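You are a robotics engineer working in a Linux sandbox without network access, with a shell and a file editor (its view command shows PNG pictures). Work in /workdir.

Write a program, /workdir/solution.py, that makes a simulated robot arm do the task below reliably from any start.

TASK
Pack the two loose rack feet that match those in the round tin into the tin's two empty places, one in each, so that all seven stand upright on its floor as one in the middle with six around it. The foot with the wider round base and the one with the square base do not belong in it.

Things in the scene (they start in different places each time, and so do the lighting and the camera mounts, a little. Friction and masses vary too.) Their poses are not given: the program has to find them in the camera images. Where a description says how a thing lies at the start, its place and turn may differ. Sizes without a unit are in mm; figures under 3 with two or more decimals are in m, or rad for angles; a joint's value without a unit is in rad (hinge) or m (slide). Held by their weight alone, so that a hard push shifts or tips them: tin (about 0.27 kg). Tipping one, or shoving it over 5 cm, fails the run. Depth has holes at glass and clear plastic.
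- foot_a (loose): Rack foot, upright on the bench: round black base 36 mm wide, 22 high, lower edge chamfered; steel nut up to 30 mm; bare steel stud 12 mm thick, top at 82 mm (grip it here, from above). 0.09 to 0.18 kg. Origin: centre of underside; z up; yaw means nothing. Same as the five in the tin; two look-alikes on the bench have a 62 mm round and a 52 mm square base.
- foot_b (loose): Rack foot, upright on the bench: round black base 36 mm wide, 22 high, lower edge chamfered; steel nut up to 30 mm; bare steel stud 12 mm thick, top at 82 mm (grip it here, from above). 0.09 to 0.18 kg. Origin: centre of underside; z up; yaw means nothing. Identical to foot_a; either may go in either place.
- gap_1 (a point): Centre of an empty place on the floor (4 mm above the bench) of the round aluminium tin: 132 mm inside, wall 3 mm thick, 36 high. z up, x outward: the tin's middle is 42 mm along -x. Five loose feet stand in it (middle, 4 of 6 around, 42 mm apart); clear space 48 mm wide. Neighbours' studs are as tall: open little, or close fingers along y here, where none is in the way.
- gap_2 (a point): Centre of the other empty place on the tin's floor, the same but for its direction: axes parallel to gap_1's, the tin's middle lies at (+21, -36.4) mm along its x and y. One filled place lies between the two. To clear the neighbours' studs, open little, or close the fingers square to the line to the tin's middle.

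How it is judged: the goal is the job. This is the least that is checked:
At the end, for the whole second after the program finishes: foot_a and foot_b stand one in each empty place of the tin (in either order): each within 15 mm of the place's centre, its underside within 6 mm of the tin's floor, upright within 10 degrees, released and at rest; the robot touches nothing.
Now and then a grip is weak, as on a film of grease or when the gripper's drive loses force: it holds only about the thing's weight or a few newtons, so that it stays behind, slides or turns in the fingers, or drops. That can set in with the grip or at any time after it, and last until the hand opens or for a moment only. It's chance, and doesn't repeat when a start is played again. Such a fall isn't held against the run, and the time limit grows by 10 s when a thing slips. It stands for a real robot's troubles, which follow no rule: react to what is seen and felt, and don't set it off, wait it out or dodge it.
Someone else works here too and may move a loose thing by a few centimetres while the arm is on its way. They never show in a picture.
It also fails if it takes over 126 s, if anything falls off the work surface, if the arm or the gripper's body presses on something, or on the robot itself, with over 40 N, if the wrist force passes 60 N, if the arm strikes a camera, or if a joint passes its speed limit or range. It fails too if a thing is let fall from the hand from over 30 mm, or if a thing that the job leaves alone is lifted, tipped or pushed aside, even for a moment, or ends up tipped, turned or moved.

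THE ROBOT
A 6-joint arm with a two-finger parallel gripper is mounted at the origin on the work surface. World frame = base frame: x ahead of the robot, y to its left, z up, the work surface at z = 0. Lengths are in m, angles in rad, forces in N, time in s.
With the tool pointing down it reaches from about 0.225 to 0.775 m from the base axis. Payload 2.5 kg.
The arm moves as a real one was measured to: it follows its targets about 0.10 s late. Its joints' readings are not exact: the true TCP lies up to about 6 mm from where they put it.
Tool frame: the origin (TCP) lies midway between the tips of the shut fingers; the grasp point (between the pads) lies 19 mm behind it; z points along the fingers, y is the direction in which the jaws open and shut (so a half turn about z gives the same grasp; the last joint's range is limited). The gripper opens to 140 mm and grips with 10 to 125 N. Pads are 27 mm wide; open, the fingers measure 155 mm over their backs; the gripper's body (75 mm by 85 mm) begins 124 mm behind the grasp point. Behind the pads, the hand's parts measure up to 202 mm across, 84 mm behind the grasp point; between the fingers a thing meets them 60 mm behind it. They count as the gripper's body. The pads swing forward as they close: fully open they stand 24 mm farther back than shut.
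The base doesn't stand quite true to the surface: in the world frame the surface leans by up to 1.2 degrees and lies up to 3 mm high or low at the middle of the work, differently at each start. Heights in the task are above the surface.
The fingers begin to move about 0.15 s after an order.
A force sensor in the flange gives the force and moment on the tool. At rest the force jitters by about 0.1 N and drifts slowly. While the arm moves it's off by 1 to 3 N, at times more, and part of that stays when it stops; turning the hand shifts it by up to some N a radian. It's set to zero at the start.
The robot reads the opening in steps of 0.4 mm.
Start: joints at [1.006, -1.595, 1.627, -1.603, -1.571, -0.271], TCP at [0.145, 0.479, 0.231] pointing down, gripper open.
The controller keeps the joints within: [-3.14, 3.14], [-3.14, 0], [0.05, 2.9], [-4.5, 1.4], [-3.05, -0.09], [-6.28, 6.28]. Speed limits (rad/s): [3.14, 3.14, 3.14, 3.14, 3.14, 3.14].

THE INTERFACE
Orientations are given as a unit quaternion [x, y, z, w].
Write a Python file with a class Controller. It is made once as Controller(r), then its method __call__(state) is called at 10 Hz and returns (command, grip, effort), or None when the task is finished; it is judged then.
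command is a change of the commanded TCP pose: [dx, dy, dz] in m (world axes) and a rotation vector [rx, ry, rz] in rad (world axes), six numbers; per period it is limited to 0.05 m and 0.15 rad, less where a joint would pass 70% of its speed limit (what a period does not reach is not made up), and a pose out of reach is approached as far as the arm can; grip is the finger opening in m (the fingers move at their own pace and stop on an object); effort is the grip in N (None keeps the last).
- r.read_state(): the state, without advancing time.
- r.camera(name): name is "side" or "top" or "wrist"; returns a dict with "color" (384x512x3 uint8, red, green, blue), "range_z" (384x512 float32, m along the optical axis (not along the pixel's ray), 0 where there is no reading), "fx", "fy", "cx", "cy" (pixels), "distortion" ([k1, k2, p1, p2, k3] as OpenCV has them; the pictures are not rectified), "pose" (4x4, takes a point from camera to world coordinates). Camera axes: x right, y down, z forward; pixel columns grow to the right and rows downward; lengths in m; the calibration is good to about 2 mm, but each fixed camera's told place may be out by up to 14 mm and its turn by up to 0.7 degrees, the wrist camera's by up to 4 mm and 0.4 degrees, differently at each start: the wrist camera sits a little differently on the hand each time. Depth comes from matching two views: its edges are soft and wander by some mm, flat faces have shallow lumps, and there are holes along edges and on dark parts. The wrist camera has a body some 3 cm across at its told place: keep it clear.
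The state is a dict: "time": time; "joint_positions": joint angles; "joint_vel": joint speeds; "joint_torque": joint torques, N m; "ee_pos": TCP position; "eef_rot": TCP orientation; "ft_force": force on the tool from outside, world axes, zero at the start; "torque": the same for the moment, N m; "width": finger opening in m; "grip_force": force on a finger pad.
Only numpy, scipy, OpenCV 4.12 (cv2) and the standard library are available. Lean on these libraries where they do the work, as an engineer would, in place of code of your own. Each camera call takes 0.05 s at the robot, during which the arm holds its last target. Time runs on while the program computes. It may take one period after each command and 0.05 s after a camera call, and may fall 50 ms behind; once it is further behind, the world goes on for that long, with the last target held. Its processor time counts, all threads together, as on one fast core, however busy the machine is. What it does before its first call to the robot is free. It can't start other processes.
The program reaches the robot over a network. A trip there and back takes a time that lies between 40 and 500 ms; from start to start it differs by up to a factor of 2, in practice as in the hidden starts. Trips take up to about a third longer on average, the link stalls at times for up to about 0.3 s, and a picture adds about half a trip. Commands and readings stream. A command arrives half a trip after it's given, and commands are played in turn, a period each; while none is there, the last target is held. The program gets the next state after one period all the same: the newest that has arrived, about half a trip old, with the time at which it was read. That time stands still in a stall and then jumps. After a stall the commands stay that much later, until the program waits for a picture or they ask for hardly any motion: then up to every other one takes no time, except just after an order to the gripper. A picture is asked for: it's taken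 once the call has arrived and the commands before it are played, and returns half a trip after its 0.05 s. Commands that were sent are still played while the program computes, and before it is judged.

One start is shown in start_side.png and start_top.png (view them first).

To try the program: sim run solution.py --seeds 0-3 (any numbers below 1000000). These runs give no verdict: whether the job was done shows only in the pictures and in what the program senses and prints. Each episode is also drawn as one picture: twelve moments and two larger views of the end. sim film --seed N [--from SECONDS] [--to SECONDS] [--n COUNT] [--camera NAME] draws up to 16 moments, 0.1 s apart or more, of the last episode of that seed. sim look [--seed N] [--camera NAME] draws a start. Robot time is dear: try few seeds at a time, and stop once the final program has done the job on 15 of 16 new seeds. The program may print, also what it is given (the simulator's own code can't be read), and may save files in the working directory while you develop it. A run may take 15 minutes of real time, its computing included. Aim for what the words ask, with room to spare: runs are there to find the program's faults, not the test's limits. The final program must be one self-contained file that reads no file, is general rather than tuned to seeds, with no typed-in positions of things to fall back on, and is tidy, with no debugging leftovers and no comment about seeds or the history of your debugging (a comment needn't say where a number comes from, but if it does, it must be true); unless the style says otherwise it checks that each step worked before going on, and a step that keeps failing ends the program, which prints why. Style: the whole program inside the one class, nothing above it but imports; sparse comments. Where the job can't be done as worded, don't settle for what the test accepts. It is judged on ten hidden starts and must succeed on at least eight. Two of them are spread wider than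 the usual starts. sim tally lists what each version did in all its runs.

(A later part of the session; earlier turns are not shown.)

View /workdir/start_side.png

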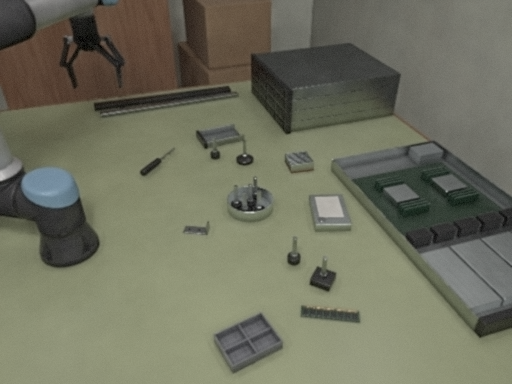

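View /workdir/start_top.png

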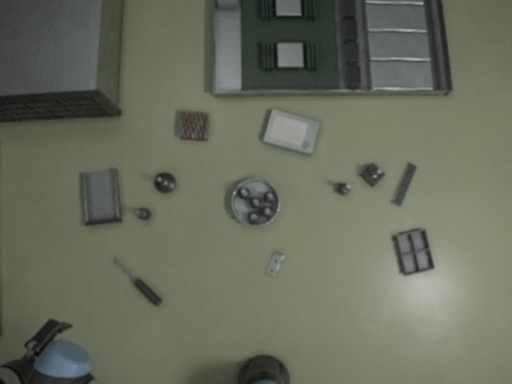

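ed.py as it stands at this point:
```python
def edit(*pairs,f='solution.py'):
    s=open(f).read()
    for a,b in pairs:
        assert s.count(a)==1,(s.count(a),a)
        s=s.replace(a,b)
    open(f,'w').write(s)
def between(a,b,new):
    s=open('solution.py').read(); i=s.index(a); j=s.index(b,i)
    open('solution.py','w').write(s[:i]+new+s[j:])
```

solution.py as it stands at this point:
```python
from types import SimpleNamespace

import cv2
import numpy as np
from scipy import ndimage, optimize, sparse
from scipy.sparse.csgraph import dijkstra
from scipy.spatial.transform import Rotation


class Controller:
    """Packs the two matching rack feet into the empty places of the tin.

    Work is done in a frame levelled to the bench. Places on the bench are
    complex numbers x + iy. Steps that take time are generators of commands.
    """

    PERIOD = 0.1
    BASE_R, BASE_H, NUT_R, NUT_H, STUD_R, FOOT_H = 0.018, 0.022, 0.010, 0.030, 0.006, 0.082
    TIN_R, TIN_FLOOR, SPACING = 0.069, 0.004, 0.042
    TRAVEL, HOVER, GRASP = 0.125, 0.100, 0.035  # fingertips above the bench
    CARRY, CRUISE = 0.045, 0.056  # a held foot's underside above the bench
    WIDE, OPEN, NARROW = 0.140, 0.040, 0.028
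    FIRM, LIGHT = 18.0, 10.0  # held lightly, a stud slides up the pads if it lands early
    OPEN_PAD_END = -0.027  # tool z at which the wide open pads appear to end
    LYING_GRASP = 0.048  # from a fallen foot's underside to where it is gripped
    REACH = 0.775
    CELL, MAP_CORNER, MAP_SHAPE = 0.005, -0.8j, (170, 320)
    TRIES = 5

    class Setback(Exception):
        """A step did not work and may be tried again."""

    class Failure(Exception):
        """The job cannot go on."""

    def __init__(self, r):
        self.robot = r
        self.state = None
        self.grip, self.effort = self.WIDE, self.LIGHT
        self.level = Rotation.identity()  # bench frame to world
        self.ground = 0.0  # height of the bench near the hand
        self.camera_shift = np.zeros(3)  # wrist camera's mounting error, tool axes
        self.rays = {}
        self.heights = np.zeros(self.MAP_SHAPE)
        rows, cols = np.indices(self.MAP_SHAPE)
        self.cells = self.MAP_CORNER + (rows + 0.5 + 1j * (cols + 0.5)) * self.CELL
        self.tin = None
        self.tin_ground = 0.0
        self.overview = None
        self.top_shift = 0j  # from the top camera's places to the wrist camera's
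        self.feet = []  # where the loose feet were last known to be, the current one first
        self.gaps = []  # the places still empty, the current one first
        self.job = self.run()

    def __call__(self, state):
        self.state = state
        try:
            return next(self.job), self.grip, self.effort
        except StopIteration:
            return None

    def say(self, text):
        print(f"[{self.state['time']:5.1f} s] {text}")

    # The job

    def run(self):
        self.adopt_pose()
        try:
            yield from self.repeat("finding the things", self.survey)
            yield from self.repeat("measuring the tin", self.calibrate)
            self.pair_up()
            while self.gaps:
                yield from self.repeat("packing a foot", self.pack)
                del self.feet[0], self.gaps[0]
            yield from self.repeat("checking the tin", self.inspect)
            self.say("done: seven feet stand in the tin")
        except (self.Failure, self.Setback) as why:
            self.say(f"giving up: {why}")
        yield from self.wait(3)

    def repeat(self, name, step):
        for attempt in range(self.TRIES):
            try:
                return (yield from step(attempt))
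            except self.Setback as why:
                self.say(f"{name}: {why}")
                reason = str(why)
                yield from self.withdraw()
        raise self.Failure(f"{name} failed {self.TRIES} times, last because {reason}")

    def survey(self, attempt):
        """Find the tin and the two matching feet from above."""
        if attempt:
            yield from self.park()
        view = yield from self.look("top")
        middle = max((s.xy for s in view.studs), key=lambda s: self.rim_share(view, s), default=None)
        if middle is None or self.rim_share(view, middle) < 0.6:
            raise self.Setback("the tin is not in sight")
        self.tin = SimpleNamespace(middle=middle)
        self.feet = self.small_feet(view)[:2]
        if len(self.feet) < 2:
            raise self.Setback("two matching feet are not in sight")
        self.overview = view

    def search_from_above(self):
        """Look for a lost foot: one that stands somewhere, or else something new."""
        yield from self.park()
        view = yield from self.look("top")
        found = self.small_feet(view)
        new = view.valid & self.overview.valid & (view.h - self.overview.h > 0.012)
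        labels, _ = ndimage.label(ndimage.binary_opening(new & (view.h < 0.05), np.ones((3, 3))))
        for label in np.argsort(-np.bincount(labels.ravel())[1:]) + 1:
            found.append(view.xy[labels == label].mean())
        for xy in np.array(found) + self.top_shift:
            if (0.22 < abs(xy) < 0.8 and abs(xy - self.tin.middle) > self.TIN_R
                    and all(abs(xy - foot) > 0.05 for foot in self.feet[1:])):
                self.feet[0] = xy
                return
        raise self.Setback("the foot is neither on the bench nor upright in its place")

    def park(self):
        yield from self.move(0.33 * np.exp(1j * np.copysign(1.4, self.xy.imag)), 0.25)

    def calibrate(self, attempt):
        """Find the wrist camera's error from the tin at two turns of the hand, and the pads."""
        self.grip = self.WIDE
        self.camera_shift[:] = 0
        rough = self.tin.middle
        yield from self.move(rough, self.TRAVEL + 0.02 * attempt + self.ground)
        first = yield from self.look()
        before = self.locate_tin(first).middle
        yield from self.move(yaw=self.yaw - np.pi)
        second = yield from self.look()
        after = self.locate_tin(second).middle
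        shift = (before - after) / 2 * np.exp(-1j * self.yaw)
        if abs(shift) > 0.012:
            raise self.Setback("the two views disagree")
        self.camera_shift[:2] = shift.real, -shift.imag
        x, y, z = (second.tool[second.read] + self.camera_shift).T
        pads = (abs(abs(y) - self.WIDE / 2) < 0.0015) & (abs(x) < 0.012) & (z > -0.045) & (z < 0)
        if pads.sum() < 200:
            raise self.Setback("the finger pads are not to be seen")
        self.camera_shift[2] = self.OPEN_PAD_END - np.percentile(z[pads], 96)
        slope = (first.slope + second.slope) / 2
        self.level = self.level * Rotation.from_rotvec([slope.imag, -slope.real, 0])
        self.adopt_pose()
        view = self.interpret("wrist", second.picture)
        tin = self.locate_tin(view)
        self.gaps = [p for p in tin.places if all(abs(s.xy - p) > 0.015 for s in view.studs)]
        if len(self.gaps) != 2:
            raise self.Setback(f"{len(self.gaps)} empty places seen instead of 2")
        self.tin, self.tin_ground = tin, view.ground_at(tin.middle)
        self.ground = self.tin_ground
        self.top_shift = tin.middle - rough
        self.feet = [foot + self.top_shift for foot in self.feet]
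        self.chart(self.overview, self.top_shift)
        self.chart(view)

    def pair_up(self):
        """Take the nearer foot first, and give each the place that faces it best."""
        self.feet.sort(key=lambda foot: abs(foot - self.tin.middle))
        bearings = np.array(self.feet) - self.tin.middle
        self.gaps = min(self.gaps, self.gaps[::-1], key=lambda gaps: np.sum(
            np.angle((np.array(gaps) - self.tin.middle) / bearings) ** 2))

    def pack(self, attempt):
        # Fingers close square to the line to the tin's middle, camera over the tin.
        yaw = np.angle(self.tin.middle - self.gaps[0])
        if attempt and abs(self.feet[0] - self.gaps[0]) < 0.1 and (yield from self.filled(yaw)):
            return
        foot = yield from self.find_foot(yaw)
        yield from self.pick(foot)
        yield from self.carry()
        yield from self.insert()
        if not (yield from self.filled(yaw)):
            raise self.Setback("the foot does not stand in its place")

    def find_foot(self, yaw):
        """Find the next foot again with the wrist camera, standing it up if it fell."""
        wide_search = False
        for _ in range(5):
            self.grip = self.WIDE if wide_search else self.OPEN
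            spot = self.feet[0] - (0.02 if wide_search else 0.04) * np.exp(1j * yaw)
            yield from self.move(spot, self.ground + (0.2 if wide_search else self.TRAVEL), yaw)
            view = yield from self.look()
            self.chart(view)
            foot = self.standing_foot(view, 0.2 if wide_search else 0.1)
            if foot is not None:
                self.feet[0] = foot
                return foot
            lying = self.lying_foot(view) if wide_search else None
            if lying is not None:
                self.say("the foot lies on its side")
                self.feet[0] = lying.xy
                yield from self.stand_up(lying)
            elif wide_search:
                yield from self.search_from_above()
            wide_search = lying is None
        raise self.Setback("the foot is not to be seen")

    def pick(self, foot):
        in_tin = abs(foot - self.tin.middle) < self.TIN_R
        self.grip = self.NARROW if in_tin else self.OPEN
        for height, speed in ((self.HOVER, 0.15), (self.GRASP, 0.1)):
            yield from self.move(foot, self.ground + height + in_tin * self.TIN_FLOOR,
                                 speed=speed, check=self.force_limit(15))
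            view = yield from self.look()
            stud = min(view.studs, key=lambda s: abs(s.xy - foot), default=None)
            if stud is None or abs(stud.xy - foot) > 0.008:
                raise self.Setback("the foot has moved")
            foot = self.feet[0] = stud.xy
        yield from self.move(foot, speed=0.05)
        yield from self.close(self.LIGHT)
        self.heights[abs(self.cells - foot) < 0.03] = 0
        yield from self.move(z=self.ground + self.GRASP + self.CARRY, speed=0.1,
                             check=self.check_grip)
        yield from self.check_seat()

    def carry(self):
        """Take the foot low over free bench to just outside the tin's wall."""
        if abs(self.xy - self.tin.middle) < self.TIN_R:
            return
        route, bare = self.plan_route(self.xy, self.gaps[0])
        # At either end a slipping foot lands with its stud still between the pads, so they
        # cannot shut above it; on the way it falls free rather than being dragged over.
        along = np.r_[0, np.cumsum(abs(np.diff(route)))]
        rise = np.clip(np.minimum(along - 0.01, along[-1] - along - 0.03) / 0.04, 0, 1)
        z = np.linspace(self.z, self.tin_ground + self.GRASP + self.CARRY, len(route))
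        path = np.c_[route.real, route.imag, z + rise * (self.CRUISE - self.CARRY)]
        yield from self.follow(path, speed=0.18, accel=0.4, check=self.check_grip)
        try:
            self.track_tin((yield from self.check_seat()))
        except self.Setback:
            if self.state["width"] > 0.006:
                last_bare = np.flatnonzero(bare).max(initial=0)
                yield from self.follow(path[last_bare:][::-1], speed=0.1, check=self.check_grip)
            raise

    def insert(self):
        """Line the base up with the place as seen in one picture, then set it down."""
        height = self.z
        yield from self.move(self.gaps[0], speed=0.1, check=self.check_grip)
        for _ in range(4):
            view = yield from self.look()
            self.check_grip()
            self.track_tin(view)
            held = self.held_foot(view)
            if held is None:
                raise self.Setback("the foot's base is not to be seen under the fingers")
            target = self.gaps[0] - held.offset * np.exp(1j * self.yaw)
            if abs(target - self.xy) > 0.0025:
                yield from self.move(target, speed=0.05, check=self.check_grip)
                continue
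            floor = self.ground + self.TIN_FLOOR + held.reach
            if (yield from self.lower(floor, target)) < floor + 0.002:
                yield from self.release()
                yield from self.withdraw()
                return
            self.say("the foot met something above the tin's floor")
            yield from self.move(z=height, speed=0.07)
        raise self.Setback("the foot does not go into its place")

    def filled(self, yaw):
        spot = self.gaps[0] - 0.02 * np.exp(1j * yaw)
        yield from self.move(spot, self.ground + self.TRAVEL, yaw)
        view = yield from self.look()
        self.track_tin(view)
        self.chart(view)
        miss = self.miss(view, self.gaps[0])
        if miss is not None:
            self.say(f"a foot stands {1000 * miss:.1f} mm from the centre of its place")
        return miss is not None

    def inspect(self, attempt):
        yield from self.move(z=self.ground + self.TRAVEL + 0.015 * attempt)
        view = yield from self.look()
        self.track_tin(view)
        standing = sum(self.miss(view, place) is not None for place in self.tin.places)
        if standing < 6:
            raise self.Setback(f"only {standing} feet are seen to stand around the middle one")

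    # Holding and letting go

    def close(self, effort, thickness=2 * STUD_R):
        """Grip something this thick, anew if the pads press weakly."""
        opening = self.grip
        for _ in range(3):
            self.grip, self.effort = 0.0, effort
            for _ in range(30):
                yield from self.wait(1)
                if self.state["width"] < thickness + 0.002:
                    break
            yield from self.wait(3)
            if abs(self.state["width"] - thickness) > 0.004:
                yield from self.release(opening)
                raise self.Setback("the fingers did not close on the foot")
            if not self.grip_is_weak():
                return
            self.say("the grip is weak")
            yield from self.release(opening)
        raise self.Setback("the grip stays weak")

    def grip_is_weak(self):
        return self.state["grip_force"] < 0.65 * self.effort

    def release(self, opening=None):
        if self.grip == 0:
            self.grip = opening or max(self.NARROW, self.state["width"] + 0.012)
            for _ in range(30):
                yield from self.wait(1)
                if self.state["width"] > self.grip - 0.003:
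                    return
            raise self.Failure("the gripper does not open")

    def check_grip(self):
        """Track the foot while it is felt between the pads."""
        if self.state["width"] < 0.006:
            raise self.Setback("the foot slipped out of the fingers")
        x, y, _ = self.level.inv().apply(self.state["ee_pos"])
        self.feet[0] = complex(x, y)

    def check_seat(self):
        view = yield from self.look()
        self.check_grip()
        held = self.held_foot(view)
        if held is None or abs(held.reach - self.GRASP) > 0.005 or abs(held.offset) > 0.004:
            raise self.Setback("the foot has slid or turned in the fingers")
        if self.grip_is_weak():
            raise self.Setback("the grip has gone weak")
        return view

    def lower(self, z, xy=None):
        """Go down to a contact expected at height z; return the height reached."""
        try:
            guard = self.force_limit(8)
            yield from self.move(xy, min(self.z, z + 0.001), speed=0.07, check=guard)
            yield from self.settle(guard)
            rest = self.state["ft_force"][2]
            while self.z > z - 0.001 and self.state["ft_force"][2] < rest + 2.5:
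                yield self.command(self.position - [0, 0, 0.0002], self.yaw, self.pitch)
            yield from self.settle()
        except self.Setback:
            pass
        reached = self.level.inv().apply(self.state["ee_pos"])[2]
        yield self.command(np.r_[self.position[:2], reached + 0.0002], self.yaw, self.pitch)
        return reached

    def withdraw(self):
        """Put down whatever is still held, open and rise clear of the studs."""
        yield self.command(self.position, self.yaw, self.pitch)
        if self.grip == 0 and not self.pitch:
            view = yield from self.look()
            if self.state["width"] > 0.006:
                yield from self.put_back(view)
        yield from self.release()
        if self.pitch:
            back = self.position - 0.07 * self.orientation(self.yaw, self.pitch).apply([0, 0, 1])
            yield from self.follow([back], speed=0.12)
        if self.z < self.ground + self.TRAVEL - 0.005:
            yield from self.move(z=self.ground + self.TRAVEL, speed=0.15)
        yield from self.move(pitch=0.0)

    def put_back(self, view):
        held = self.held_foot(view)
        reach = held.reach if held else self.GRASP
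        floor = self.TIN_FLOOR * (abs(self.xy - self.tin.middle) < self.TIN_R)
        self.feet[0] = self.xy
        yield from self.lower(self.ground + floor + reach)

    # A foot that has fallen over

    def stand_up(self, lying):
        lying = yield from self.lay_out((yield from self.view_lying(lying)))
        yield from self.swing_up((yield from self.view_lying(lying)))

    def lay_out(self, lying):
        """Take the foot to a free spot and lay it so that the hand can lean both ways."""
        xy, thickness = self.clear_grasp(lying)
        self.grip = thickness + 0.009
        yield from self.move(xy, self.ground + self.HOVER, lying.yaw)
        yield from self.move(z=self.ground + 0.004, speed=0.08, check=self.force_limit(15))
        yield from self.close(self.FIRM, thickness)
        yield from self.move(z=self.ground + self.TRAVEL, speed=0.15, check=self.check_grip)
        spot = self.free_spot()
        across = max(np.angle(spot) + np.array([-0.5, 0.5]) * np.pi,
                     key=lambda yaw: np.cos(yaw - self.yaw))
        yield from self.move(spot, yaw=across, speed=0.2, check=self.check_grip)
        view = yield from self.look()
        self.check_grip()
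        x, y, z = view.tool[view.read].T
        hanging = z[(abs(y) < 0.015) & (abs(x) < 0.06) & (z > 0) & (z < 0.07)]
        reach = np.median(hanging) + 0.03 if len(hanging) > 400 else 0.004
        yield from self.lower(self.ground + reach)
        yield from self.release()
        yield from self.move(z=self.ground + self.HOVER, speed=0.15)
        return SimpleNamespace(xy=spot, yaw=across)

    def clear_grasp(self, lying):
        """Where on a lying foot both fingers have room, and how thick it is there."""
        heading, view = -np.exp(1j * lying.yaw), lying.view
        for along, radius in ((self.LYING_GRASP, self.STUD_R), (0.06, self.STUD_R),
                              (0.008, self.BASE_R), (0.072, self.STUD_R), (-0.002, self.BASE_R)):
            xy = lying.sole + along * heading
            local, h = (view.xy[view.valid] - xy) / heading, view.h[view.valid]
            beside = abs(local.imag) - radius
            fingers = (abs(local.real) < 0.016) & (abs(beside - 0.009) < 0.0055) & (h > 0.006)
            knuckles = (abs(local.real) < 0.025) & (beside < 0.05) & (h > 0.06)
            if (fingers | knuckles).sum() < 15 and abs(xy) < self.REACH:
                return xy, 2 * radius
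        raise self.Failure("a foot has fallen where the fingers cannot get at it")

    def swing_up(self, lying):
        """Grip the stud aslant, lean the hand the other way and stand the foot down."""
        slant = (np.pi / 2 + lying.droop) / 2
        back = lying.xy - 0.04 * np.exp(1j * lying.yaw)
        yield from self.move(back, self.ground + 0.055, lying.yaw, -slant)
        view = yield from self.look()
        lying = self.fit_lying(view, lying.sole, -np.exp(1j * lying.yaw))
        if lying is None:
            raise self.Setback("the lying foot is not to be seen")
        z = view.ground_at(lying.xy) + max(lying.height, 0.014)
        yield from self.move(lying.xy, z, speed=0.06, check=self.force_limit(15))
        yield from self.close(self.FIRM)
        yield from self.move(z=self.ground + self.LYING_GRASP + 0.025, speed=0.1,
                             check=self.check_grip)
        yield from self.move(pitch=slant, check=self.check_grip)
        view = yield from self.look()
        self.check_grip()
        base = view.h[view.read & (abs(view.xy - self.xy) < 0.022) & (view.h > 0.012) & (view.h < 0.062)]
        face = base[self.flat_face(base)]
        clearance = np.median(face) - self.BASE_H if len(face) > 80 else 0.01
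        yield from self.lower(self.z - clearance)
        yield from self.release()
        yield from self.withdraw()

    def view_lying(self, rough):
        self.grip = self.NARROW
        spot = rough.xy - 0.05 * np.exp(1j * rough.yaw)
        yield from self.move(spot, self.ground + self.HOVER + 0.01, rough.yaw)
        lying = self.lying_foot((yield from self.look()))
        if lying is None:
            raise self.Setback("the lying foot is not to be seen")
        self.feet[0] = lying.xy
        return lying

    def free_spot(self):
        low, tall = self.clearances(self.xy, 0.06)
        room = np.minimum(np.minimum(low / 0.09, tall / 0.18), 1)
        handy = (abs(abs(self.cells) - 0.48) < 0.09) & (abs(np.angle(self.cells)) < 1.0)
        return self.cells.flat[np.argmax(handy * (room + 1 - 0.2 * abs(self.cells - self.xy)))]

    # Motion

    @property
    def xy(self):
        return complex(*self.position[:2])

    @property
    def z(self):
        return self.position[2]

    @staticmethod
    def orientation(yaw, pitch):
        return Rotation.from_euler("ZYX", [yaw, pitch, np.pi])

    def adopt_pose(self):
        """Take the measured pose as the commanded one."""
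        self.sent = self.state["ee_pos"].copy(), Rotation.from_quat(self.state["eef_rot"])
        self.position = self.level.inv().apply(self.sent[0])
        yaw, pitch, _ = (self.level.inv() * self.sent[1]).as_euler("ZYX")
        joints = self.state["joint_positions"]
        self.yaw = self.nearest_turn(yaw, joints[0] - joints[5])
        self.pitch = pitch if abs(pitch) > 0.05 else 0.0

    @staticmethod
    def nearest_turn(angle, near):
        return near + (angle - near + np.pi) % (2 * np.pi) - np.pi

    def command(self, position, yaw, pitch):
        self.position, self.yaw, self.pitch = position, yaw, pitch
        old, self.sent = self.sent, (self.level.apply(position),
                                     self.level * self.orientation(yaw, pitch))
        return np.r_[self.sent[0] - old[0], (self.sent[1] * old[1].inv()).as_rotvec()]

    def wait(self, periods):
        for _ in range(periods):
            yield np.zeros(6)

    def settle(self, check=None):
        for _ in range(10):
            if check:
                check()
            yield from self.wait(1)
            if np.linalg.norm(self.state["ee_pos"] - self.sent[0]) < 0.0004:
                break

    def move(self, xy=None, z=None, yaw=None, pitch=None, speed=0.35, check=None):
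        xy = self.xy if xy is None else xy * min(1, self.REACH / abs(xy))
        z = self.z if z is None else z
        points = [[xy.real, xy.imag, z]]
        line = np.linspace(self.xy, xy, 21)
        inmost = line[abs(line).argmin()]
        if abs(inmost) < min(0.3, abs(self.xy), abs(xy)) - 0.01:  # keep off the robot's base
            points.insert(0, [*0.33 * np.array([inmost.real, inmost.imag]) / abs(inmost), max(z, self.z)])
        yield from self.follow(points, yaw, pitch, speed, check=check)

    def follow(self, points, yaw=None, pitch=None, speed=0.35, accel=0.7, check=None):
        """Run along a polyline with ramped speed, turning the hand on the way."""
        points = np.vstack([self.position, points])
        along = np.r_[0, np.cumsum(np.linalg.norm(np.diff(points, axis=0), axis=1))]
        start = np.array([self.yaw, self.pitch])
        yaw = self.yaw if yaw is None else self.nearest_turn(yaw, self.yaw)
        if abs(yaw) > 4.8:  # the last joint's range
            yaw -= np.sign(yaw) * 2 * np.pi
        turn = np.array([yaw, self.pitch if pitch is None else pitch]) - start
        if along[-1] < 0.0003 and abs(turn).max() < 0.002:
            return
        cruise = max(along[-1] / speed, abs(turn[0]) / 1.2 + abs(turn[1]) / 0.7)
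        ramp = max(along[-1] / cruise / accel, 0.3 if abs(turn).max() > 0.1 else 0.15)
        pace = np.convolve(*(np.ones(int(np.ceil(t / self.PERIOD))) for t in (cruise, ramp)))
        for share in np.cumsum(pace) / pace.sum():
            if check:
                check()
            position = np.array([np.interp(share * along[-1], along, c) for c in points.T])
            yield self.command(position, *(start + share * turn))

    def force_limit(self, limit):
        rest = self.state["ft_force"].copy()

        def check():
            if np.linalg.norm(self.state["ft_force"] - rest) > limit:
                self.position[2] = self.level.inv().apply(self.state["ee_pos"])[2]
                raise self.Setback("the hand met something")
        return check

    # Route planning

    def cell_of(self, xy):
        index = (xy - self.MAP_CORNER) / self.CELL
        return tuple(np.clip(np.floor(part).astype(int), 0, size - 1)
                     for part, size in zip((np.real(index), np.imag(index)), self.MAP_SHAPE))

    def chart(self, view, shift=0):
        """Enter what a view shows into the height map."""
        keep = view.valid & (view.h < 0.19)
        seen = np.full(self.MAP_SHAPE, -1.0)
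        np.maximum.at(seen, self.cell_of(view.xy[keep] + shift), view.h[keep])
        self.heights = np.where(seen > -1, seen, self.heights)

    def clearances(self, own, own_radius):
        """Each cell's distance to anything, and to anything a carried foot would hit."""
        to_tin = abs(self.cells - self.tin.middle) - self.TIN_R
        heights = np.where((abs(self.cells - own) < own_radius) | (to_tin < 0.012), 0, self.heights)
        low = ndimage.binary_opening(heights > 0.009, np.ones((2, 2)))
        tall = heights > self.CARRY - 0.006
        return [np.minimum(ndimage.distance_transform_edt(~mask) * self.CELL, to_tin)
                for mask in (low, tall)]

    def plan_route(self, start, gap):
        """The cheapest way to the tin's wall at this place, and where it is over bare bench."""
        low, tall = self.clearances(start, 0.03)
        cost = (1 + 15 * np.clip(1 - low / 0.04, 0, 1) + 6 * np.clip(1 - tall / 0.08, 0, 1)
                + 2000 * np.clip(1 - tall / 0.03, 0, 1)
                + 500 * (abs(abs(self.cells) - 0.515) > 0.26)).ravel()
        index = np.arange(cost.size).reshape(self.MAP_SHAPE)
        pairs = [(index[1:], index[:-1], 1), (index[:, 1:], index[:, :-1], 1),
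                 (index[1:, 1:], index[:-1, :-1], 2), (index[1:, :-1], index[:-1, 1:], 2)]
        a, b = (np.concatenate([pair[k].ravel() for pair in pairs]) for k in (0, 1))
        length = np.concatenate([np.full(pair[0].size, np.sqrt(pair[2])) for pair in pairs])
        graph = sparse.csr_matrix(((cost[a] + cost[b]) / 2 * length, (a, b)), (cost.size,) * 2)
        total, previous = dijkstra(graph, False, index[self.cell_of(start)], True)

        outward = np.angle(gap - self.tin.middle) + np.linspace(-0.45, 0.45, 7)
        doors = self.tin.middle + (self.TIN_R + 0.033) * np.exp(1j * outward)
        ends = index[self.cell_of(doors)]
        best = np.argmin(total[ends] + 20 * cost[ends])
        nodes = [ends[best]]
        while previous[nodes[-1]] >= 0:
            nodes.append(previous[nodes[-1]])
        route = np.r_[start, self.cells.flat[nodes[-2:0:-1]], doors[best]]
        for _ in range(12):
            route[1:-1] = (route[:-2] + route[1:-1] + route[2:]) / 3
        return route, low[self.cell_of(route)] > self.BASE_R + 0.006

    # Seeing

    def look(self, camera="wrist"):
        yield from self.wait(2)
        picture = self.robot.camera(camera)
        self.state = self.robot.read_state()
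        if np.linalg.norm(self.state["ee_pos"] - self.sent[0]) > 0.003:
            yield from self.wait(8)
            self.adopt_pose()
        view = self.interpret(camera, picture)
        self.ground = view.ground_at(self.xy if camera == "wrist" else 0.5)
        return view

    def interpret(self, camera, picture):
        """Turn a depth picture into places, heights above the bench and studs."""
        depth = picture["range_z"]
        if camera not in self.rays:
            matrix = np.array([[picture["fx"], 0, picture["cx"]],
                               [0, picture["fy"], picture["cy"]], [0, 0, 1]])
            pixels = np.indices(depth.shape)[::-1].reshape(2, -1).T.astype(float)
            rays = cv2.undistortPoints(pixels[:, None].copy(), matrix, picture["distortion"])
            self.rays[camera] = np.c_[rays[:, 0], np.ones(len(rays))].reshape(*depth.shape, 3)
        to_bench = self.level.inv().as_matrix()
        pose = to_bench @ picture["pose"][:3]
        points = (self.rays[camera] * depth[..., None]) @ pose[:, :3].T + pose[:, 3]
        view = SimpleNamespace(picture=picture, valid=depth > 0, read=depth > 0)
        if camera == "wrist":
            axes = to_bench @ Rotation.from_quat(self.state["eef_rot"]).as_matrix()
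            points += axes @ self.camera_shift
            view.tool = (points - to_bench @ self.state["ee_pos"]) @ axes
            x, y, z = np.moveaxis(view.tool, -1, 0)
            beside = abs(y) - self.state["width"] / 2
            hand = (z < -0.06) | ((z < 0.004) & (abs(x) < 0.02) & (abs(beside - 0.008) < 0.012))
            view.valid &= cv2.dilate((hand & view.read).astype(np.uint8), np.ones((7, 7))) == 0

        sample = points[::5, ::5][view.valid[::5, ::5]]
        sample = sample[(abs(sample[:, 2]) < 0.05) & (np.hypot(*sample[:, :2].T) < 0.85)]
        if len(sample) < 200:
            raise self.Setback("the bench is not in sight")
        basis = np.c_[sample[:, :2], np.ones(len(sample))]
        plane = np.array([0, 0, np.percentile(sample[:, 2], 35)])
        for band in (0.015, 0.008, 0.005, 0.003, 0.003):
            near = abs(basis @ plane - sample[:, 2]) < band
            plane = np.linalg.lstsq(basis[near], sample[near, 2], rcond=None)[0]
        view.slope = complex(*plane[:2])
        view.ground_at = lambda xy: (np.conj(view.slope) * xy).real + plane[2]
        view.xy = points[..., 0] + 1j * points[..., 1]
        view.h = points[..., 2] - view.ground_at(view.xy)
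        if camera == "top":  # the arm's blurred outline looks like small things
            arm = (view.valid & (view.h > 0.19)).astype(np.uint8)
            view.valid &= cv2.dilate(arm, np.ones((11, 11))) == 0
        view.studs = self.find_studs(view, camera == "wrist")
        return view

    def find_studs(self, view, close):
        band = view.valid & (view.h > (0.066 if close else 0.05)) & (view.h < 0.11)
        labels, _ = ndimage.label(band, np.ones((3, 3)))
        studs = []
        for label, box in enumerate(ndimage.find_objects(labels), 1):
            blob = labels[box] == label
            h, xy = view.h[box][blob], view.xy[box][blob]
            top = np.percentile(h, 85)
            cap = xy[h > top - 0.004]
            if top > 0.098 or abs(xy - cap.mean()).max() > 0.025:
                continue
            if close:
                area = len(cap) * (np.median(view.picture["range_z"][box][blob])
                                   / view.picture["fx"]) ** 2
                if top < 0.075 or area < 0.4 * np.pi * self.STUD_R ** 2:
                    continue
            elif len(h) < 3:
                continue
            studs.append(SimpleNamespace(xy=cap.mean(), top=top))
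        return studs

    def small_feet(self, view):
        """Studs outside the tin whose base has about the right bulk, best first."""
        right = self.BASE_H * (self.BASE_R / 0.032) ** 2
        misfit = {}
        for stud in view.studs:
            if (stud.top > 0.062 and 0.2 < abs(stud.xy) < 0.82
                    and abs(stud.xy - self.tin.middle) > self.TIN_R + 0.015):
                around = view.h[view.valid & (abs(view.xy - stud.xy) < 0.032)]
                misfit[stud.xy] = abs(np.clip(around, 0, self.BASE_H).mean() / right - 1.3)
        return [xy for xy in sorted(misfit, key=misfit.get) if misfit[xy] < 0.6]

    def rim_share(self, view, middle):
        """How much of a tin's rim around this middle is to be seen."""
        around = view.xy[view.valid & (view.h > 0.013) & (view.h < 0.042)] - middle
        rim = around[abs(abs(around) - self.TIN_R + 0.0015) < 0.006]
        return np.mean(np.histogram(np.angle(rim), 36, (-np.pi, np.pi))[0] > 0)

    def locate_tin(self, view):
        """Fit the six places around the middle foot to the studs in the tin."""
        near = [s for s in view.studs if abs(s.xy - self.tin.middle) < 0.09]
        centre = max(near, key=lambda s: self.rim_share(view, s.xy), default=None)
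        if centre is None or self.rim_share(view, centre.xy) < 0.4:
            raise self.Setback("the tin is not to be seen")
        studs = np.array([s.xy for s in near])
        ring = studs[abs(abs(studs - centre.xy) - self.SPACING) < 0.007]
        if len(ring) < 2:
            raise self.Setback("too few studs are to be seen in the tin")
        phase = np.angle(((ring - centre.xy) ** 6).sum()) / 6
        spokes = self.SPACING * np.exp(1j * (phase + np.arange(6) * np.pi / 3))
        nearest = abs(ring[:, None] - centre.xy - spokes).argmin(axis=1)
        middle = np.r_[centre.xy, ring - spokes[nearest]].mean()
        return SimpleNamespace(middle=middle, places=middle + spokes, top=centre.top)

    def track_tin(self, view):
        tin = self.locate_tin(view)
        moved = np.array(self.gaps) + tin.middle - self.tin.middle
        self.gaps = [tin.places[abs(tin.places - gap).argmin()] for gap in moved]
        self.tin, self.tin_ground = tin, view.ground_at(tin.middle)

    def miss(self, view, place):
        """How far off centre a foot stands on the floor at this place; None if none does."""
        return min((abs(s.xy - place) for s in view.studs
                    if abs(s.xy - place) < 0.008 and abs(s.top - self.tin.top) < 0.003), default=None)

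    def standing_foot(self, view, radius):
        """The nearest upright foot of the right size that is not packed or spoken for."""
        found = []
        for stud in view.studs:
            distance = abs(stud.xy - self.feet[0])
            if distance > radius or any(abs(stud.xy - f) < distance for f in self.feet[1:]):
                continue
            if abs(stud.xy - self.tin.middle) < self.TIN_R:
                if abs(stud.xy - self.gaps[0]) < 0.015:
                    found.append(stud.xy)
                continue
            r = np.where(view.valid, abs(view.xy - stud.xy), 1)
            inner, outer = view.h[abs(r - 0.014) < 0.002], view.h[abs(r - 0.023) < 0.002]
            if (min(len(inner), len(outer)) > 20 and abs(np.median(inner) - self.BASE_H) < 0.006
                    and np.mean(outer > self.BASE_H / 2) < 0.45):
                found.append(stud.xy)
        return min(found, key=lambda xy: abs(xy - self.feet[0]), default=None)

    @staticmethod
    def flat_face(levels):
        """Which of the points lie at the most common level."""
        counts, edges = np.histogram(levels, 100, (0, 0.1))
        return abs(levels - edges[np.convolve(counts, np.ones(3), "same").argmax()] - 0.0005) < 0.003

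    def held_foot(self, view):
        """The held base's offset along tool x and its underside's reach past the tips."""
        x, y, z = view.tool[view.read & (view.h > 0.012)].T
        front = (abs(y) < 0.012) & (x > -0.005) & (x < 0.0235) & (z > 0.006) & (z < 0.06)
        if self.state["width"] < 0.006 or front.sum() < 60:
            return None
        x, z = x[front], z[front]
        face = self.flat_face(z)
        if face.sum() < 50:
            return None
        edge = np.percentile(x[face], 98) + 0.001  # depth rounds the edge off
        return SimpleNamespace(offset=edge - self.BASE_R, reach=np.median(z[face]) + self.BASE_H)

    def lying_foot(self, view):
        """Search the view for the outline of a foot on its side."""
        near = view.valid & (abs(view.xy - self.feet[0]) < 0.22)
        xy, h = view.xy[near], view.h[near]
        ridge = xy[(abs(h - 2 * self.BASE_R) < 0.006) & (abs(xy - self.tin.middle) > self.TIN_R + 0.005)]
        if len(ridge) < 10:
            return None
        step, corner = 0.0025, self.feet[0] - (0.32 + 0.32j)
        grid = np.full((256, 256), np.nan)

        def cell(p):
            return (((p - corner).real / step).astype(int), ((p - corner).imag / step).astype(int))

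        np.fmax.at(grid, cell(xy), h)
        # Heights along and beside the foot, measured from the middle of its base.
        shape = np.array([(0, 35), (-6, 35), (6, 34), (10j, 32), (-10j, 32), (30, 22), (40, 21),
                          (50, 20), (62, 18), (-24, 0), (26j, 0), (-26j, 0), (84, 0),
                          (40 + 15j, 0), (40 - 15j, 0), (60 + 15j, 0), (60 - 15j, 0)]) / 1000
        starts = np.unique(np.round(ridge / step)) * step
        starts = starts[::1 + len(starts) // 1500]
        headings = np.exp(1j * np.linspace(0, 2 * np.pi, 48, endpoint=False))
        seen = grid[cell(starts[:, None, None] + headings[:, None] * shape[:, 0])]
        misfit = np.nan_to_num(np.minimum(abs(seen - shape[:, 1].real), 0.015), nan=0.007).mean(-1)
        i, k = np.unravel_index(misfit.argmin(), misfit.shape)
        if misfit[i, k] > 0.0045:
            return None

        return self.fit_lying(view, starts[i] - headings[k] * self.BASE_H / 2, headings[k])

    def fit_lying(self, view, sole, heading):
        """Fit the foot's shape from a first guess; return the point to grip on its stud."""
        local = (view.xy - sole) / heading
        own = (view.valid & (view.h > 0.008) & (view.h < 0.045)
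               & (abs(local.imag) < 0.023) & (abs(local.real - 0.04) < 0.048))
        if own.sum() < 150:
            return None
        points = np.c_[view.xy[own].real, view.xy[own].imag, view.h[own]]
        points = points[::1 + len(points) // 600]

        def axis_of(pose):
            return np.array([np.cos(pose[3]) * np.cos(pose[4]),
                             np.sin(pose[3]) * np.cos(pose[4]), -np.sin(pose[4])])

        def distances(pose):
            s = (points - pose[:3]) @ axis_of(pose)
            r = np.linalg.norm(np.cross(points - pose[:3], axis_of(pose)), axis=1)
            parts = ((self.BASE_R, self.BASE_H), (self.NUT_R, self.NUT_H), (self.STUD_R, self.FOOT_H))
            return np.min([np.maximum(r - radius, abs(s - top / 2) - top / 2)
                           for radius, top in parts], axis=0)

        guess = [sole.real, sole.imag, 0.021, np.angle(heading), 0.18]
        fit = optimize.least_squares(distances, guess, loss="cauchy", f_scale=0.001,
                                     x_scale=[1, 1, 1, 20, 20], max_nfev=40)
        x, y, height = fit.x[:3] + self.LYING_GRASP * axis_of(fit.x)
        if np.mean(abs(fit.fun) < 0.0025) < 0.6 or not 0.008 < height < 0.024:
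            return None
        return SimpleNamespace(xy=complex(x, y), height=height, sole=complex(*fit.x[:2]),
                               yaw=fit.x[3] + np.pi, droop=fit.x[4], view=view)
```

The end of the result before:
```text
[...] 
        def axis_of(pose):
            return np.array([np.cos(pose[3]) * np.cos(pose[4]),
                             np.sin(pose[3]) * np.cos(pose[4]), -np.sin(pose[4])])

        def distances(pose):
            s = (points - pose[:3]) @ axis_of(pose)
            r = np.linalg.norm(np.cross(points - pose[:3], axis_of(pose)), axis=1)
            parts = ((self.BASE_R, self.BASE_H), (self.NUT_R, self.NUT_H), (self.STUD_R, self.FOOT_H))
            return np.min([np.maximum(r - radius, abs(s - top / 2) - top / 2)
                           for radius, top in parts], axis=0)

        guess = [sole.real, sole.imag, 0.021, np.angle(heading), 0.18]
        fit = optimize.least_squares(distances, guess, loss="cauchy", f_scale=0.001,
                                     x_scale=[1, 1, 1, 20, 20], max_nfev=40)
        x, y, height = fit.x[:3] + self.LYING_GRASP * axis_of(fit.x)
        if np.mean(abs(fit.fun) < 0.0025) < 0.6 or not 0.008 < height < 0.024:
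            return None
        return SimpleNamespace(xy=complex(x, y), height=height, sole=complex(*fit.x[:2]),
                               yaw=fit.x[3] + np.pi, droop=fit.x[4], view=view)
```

```bash
cd /workdir; python3 - <<'E'
from ed import *
edit(("""        middle = max((s.xy for s in view.studs), key=lambda s: self.rim_share(view, s), default=None)
""","""        studs = [stud.xy for stud in view.studs]
        middle = max(studs, key=lambda xy: self.rim_share(view, xy), default=None)
"""),
("""        self.level = Rotation.identity()""","""        self.position = self.yaw = self.pitch = None  # commanded pose, bench frame
        self.sent = None  # the same in the world frame
        self.level = Rotation.identity()"""),
("""        base = view.h[view.read & (abs(view.xy - self.xy) < 0.022) & (view.h > 0.012) & (view.h < 0.062)]
""","""        under = view.read & (abs(view.xy - self.xy) < 0.022)
        base = view.h[under & (view.h > 0.012) & (view.h < 0.062)]
"""),
("""            points.insert(0, [*0.33 * np.array([inmost.real, inmost.imag]) / abs(inmost), max(z, self.z)])
""","""            via = 0.33 * np.exp(1j * np.angle(inmost))
            points.insert(0, [via.real, via.imag, max(z, self.z)])
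"""),
("""        return min((abs(s.xy - place) for s in view.studs
                    if abs(s.xy - place) < 0.008 and abs(s.top - self.tin.top) < 0.003), default=None)
""","""        misses = [abs(s.xy - place) for s in view.studs if abs(s.top - self.tin.top) < 0.003]
        return min((miss for miss in misses if miss < 0.008), default=None)
"""),
("""        return abs(levels - edges[np.convolve(counts, np.ones(3), "same").argmax()] - 0.0005) < 0.003
""","""        common = edges[np.convolve(counts, np.ones(3), "same").argmax()] + 0.0005
        return abs(levels - common) < 0.003
"""),
("(z > 0.006) & (z < 0.06)","(z > 0.006) & (z < 0.063)"),
("""        ridge = xy[(abs(h - 2 * self.BASE_R) < 0.006) & (abs(xy - self.tin.middle) > self.TIN_R + 0.005)]
""","""        outside = abs(xy - self.tin.middle) > self.TIN_R + 0.005
        ridge = xy[outside & (abs(h - 2 * self.BASE_R) < 0.006)]
"""),
("""            return None

        return self.fit_lying""","""            return None
        return self.fit_lying"""),
("""            parts = ((self.BASE_R, self.BASE_H), (self.NUT_R, self.NUT_H), (self.STUD_R, self.FOOT_H))
""","""            parts = ((self.BASE_R, self.BASE_H), (self.NUT_R, self.NUT_H),
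                     (self.STUD_R, self.FOOT_H))
"""),
("# Heights along and beside the foot, measured from the middle of its base.","# Places along and beside the foot, from the middle of its base, and their heights; mm."),
)
E
sed -n 335,530p solution.py; cat solution.py devtail.py > dev.py
(cat dev.py; sed 's/PLAN/[("lower",0,2),("carry",1,2)]/' slip.py) > dev_s2.py; sim run dev_s2.py --seeds 7
```

```text

    def lower(self, z, xy=None):
        """Go down to a contact expected at height z; return the height reached."""
        try:
            guard = self.force_limit(8)
            yield from self.move(xy, min(self.z, z + 0.001), speed=0.07, check=guard)
            yield from self.settle(guard)
            rest = self.state["ft_force"][2]
            while self.z > z - 0.001 and self.state["ft_force"][2] < rest + 2.5:
                yield self.command(self.position - [0, 0, 0.0002], self.yaw, self.pitch)
            yield from self.settle()
        except self.Setback:
            pass
        reached = self.level.inv().apply(self.state["ee_pos"])[2]
        yield self.command(np.r_[self.position[:2], reached + 0.0002], self.yaw, self.pitch)
        return reached

    def withdraw(self):
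        """Put down whatever is still held, open and rise clear of the studs."""
        yield self.command(self.position, self.yaw, self.pitch)
        if self.grip == 0 and not self.pitch:
            view = yield from self.look()
            if self.state["width"] > 0.006:
                yield from self.put_back(view)
        yield from self.release()
        if self.pitch:
            back = self.position - 0.07 * self.orientation(self.yaw, self.pitch).apply([0, 0, 1])
            yield from self.follow([back], speed=0.12)
        if self.z < self.ground + self.TRAVEL - 0.005:
            yield from self.move(z=self.ground + self.TRAVEL, speed=0.15)
        yield from self.move(pitch=0.0)

    def put_back(self, view):
        held = self.held_foot(view)
        reach = held.reach if held else self.GRASP
        floor = self.TIN_FLOOR * (abs(self.xy - self.tin.middle) < self.TIN_R)
        self.feet[0] = self.xy
        yield from self.lower(self.ground + floor + reach)

    # A foot that has fallen over

    def stand_up(self, lying):
        lying = yield from self.lay_out((yield from self.view_lying(lying)))
        yield from self.swing_up((yield from self.view_lying(lying)))

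    def lay_out(self, lying):
        """Take the foot to a free spot and lay it so that the hand can lean both ways."""
        xy, thickness = self.clear_grasp(lying)
        self.grip = thickness + 0.009
        yield from self.move(xy, self.ground + self.HOVER, lying.yaw)
        yield from self.move(z=self.ground + 0.004, speed=0.08, check=self.force_limit(15))
        yield from self.close(self.FIRM, thickness)
        yield from self.move(z=self.ground + self.TRAVEL, speed=0.15, check=self.check_grip)
        spot = self.free_spot()
        across = max(np.angle(spot) + np.array([-0.5, 0.5]) * np.pi,
                     key=lambda yaw: np.cos(yaw - self.yaw))
        yield from self.move(spot, yaw=across, speed=0.2, check=self.check_grip)
        view = yield from self.look()
        self.check_grip()
        x, y, z = view.tool[view.read].T
        hanging = z[(abs(y) < 0.015) & (abs(x) < 0.06) & (z > 0) & (z < 0.07)]
        reach = np.median(hanging) + 0.03 if len(hanging) > 400 else 0.004
        yield from self.lower(self.ground + reach)
        yield from self.release()
        yield from self.move(z=self.ground + self.HOVER, speed=0.15)
        return SimpleNamespace(xy=spot, yaw=across)

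    def clear_grasp(self, lying):
        """Where on a lying foot both fingers have room, and how thick it is there."""
        heading, view = -np.exp(1j * lying.yaw), lying.view
        for along, radius in ((self.LYING_GRASP, self.STUD_R), (0.06, self.STUD_R),
                              (0.008, self.BASE_R), (0.072, self.STUD_R), (-0.002, self.BASE_R)):
            xy = lying.sole + along * heading
            local, h = (view.xy[view.valid] - xy) / heading, view.h[view.valid]
            beside = abs(local.imag) - radius
            fingers = (abs(local.real) < 0.016) & (abs(beside - 0.009) < 0.0055) & (h > 0.006)
            knuckles = (abs(local.real) < 0.025) & (beside < 0.05) & (h > 0.06)
            if (fingers | knuckles).sum() < 15 and abs(xy) < self.REACH:
                return xy, 2 * radius
        raise self.Failure("a foot has fallen where the fingers cannot get at it")

    def swing_up(self, lying):
        """Grip the stud aslant, lean the hand the other way and stand the foot down."""
        slant = (np.pi / 2 + lying.droop) / 2
        back = lying.xy - 0.04 * np.exp(1j * lying.yaw)
        yield from self.move(back, self.ground + 0.055, lying.yaw, -slant)
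        view = yield from self.look()
        lying = self.fit_lying(view, lying.sole, -np.exp(1j * lying.yaw))
        if lying is None:
            raise self.Setback("the lying foot is not to be seen")
        z = view.ground_at(lying.xy) + max(lying.height, 0.014)
        yield from self.move(lying.xy, z, speed=0.06, check=self.force_limit(15))
        yield from self.close(self.FIRM)
        yield from self.move(z=self.ground + self.LYING_GRASP + 0.025, speed=0.1,
                             check=self.check_grip)
        yield from self.move(pitch=slant, check=self.check_grip)
        view = yield from self.look()
        self.check_grip()
        under = view.read & (abs(view.xy - self.xy) < 0.022)
        base = view.h[under & (view.h > 0.012) & (view.h < 0.062)]
        face = base[self.flat_face(base)]
        clearance = np.median(face) - self.BASE_H if len(face) > 80 else 0.01
        yield from self.lower(self.z - clearance)
        yield from self.release()
        yield from self.withdraw()

    def view_lying(self, rough):
        self.grip = self.NARROW
        spot = rough.xy - 0.05 * np.exp(1j * rough.yaw)
        yield from self.move(spot, self.ground + self.HOVER + 0.01, rough.yaw)
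        lying = self.lying_foot((yield from self.look()))
        if lying is None:
            raise self.Setback("the lying foot is not to be seen")
        self.feet[0] = lying.xy
        return lying

    def free_spot(self):
        low, tall = self.clearances(self.xy, 0.06)
        room = np.minimum(np.minimum(low / 0.09, tall / 0.18), 1)
        handy = (abs(abs(self.cells) - 0.48) < 0.09) & (abs(np.angle(self.cells)) < 1.0)
        return self.cells.flat[np.argmax(handy * (room + 1 - 0.2 * abs(self.cells - self.xy)))]

    # Motion

    @property
    def xy(self):
        return complex(*self.position[:2])

    @property
    def z(self):
        return self.position[2]

    @staticmethod
    def orientation(yaw, pitch):
        return Rotation.from_euler("ZYX", [yaw, pitch, np.pi])

    def adopt_pose(self):
        """Take the measured pose as the commanded one."""
        self.sent = self.state["ee_pos"].copy(), Rotation.from_quat(self.state["eef_rot"])
        self.position = self.level.inv().apply(self.sent[0])
        yaw, pitch, _ = (self.level.inv() * self.sent[1]).as_euler("ZYX")
        joints = self.state["joint_positions"]
        self.yaw = self.nearest_turn(yaw, joints[0] - joints[5])
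        self.pitch = pitch if abs(pitch) > 0.05 else 0.0

    @staticmethod
    def nearest_turn(angle, near):
        return near + (angle - near + np.pi) % (2 * np.pi) - np.pi

    def command(self, position, yaw, pitch):
        self.position, self.yaw, self.pitch = position, yaw, pitch
        old, self.sent = self.sent, (self.level.apply(position),
                                     self.level * self.orientation(yaw, pitch))
        return np.r_[self.sent[0] - old[0], (self.sent[1] * old[1].inv()).as_rotvec()]

    def wait(self, periods):
        for _ in range(periods):
            yield np.zeros(6)

    def settle(self, check=None):
        for _ in range(10):
            if check:
                check()
            yield from self.wait(1)
            if np.linalg.norm(self.state["ee_pos"] - self.sent[0]) < 0.0004:
                break

    def move(self, xy=None, z=None, yaw=None, pitch=None, speed=0.35, check=None):
        xy = self.xy if xy is None else xy * min(1, self.REACH / abs(xy))
        z = self.z if z is None else z
        points = [[xy.real, xy.imag, z]]
        line = np.linspace(self.xy, xy, 21)
        inmost = line[abs(line).argmin()]
        if abs(inmost) < min(0.3, abs(self.xy), abs(xy)) - 0.01:  # keep off the robot's base
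            via = 0.33 * np.exp(1j * np.angle(inmost))
            points.insert(0, [via.real, via.imag, max(z, self.z)])
        yield from self.follow(points, yaw, pitch, speed, check=check)

    def follow(self, points, yaw=None, pitch=None, speed=0.35, accel=0.7, check=None):
        """Run along a polyline with ramped speed, turning the hand on the way."""
        points = np.vstack([self.position, points])
        along = np.r_[0, np.cumsum(np.linalg.norm(np.diff(points, axis=0), axis=1))]
        start = np.array([self.yaw, self.pitch])
        yaw = self.yaw if yaw is None else self.nearest_turn(yaw, self.yaw)
        if abs(yaw) > 4.8:  # the last joint's range
            yaw -= np.sign(yaw) * 2 * np.pi
        turn = np.array([yaw, self.pitch if pitch is None else pitch]) - start
        if along[-1] < 0.0003 and abs(turn).max() < 0.002:
            return
        cruise = max(along[-1] / speed, abs(turn[0]) / 1.2 + abs(turn[1]) / 0.7)
        ramp = max(along[-1] / cruise / accel, 0.3 if abs(turn).max() > 0.1 else 0.15)
        pace = np.convolve(*(np.ones(int(np.ceil(t / self.PERIOD))) for t in (cruise, ramp)))
        for share in np.cumsum(pace) / pace.sum():
            if check:
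                check()
            position = np.array([np.interp(share * along[-1], along, c) for c in points.T])
seed 7: stopped at 25.24 s: the force at the wrist passed 60 N (25.24 s, 0.06 s of it while the program computed)
  peaks (forces smoothed over 0.04 s; joint_speed as a share of its limit): {'wrist_N': 60.17, 'joint_speed': 0.37}
  printed:
    [ 17.9 s] held -0.5 35.3 gf 12.3
    [ 22.4 s] held -0.8 35.1 gf 12.2
    [ 24.2 s] held -0.7 35.1 gf 12.2
    [ 24.2 s] TEST slip armed in lower
seed 7 drawn, picture: /workdir/pics/film_22_7.png
1 run
```

```bash
cd /workdir; python3 - <<'E'
from ed import *
edit(("""        if abs(yaw) > 4.8:  # the last joint's range
            yaw -= np.sign(yaw) * 2 * np.pi
""","""        wound = yaw - np.arctan2(points[-1, 1], points[-1, 0])
        if abs(wound) > 4.0 and abs(yaw - self.yaw) > 0.3:  # the last joint's range
            yaw -= np.sign(wound) * 2 * np.pi
"""),
("  # held lightly, a stud slides up the pads if it lands early","  # grip on a lying and on an upright foot"))
E
sim run solution.py --seeds 100-107
```

```text
seed 100: ran (55.72 s, 0.12 s of it while the program computed)
  peaks (forces smoothed over 0.04 s; joint_speed as a share of its limit): {'wrist_N': 13.91, 'joint_speed': 0.48}
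  printed:
    [ 29.4 s] a foot stands 0.8 mm from the centre of its place
    [ 52.5 s] a foot stands 1.2 mm from the centre of its place
    [ 53.5 s] done: seven feet stand in the tin
seed 101: ran (49.01 s, 0.16 s of it while the program computed)
  peaks (forces smoothed over 0.04 s; joint_speed as a share of its limit): {'wrist_N': 9.7, 'joint_speed': 0.44}
  printed:
    [ 25.0 s] a foot stands 1.0 mm from the centre of its place
    [ 46.4 s] a foot stands 1.2 mm from the centre of its place
    [ 47.1 s] done: seven feet stand in the tin
seed 102: ran (54.38 s, 0.1 s of it while the program computed)
  peaks (forces smoothed over 0.04 s; joint_speed as a share of its limit): {'wrist_N': 18.65, 'joint_speed': 0.37}; upsets: ['foot_a was moved 26 mm at 29.9 s']
  printed:
    [ 28.3 s] a foot stands 0.8 mm from the centre of its place
    [ 51.0 s] a foot stands 0.7 mm from the centre of its place
    [ 52.1 s] done: seven feet stand in the tin
seed 103: ran (46.35 s, 0.1 s of it while the program computed)
  peaks (forces smoothed over 0.04 s; joint_speed as a share of its limit): {'wrist_N': 11.74, 'joint_speed': 0.56}; upsets: ['foot_a was moved 18 mm at 25.9 s']
  printed:
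    [ 24.6 s] a foot stands 0.5 mm from the centre of its place
    [ 43.7 s] a foot stands 0.8 mm from the centre of its place
    [ 44.4 s] done: seven feet stand in the tin
seed 104: ran (56.95 s, 0.07 s of it while the program computed)
  peaks (forces smoothed over 0.04 s; joint_speed as a share of its limit): {'wrist_N': 10.8, 'joint_speed': 0.48}
  printed:
    [ 30.1 s] a foot stands 0.4 mm from the centre of its place
    [ 53.7 s] a foot stands 0.8 mm from the centre of its place
    [ 54.7 s] done: seven feet stand in the tin
seed 105: ran (64.33 s, 0.11 s of it while the program computed)
  peaks (forces smoothed over 0.04 s; joint_speed as a share of its limit): {'wrist_N': 12.54, 'joint_speed': 0.48}; upsets: ['foot_a was moved 29 mm at 8.9 s']
  printed:
    [ 15.7 s] packing a foot: the foot has slid or turned in the fingers
    [ 40.9 s] a foot stands 0.5 mm from the centre of its place
    [ 60.9 s] a foot stands 0.6 mm from the centre of its place
    [ 62.2 s] done: seven feet stand in the tin
seed 106: ran (58.89 s, 0.05 s of it while the program computed)
  peaks (forces smoothed over 0.04 s; joint_speed as a share of its limit): {'wrist_N': 10.62, 'joint_speed': 0.42}
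  printed:
    [ 31.7 s] a foot stands 0.1 mm from the centre of its place
    [ 55.6 s] a foot stands 0.8 mm from the centre of its place
    [ 56.7 s] done: seven feet stand in the tin
seed 107: ran (48.08 s, 0.11 s of it while the program computed)
  peaks (forces smoothed over 0.04 s; joint_speed as a share of its limit): {'wrist_N': 12.17, 'joint_speed': 0.53}
  printed:
    [ 25.9 s] a foot stands 0.6 mm from the centre of its place
    [ 45.3 s] a foot stands 1.2 mm from the centre of its place
    [ 46.1 s] done: seven feet stand in the tin
seed 100 drawn, picture: /workdir/pics/film_30_100.png
seed 101 drawn, picture: /workdir/pics/film_30_101.png
seed 102 drawn, picture: /workdir/pics/film_30_102.png
seed 103 drawn, picture: /workdir/pics/film_30_103.png
seed 104 drawn, picture: /workdir/pics/film_30_104.png
seed 105 drawn, picture: /workdir/pics/film_30_105.png
seed 106 drawn, picture: /workdir/pics/film_30_106.png
seed 107 drawn, picture: /workdir/pics/film_30_107.png
8 run
```

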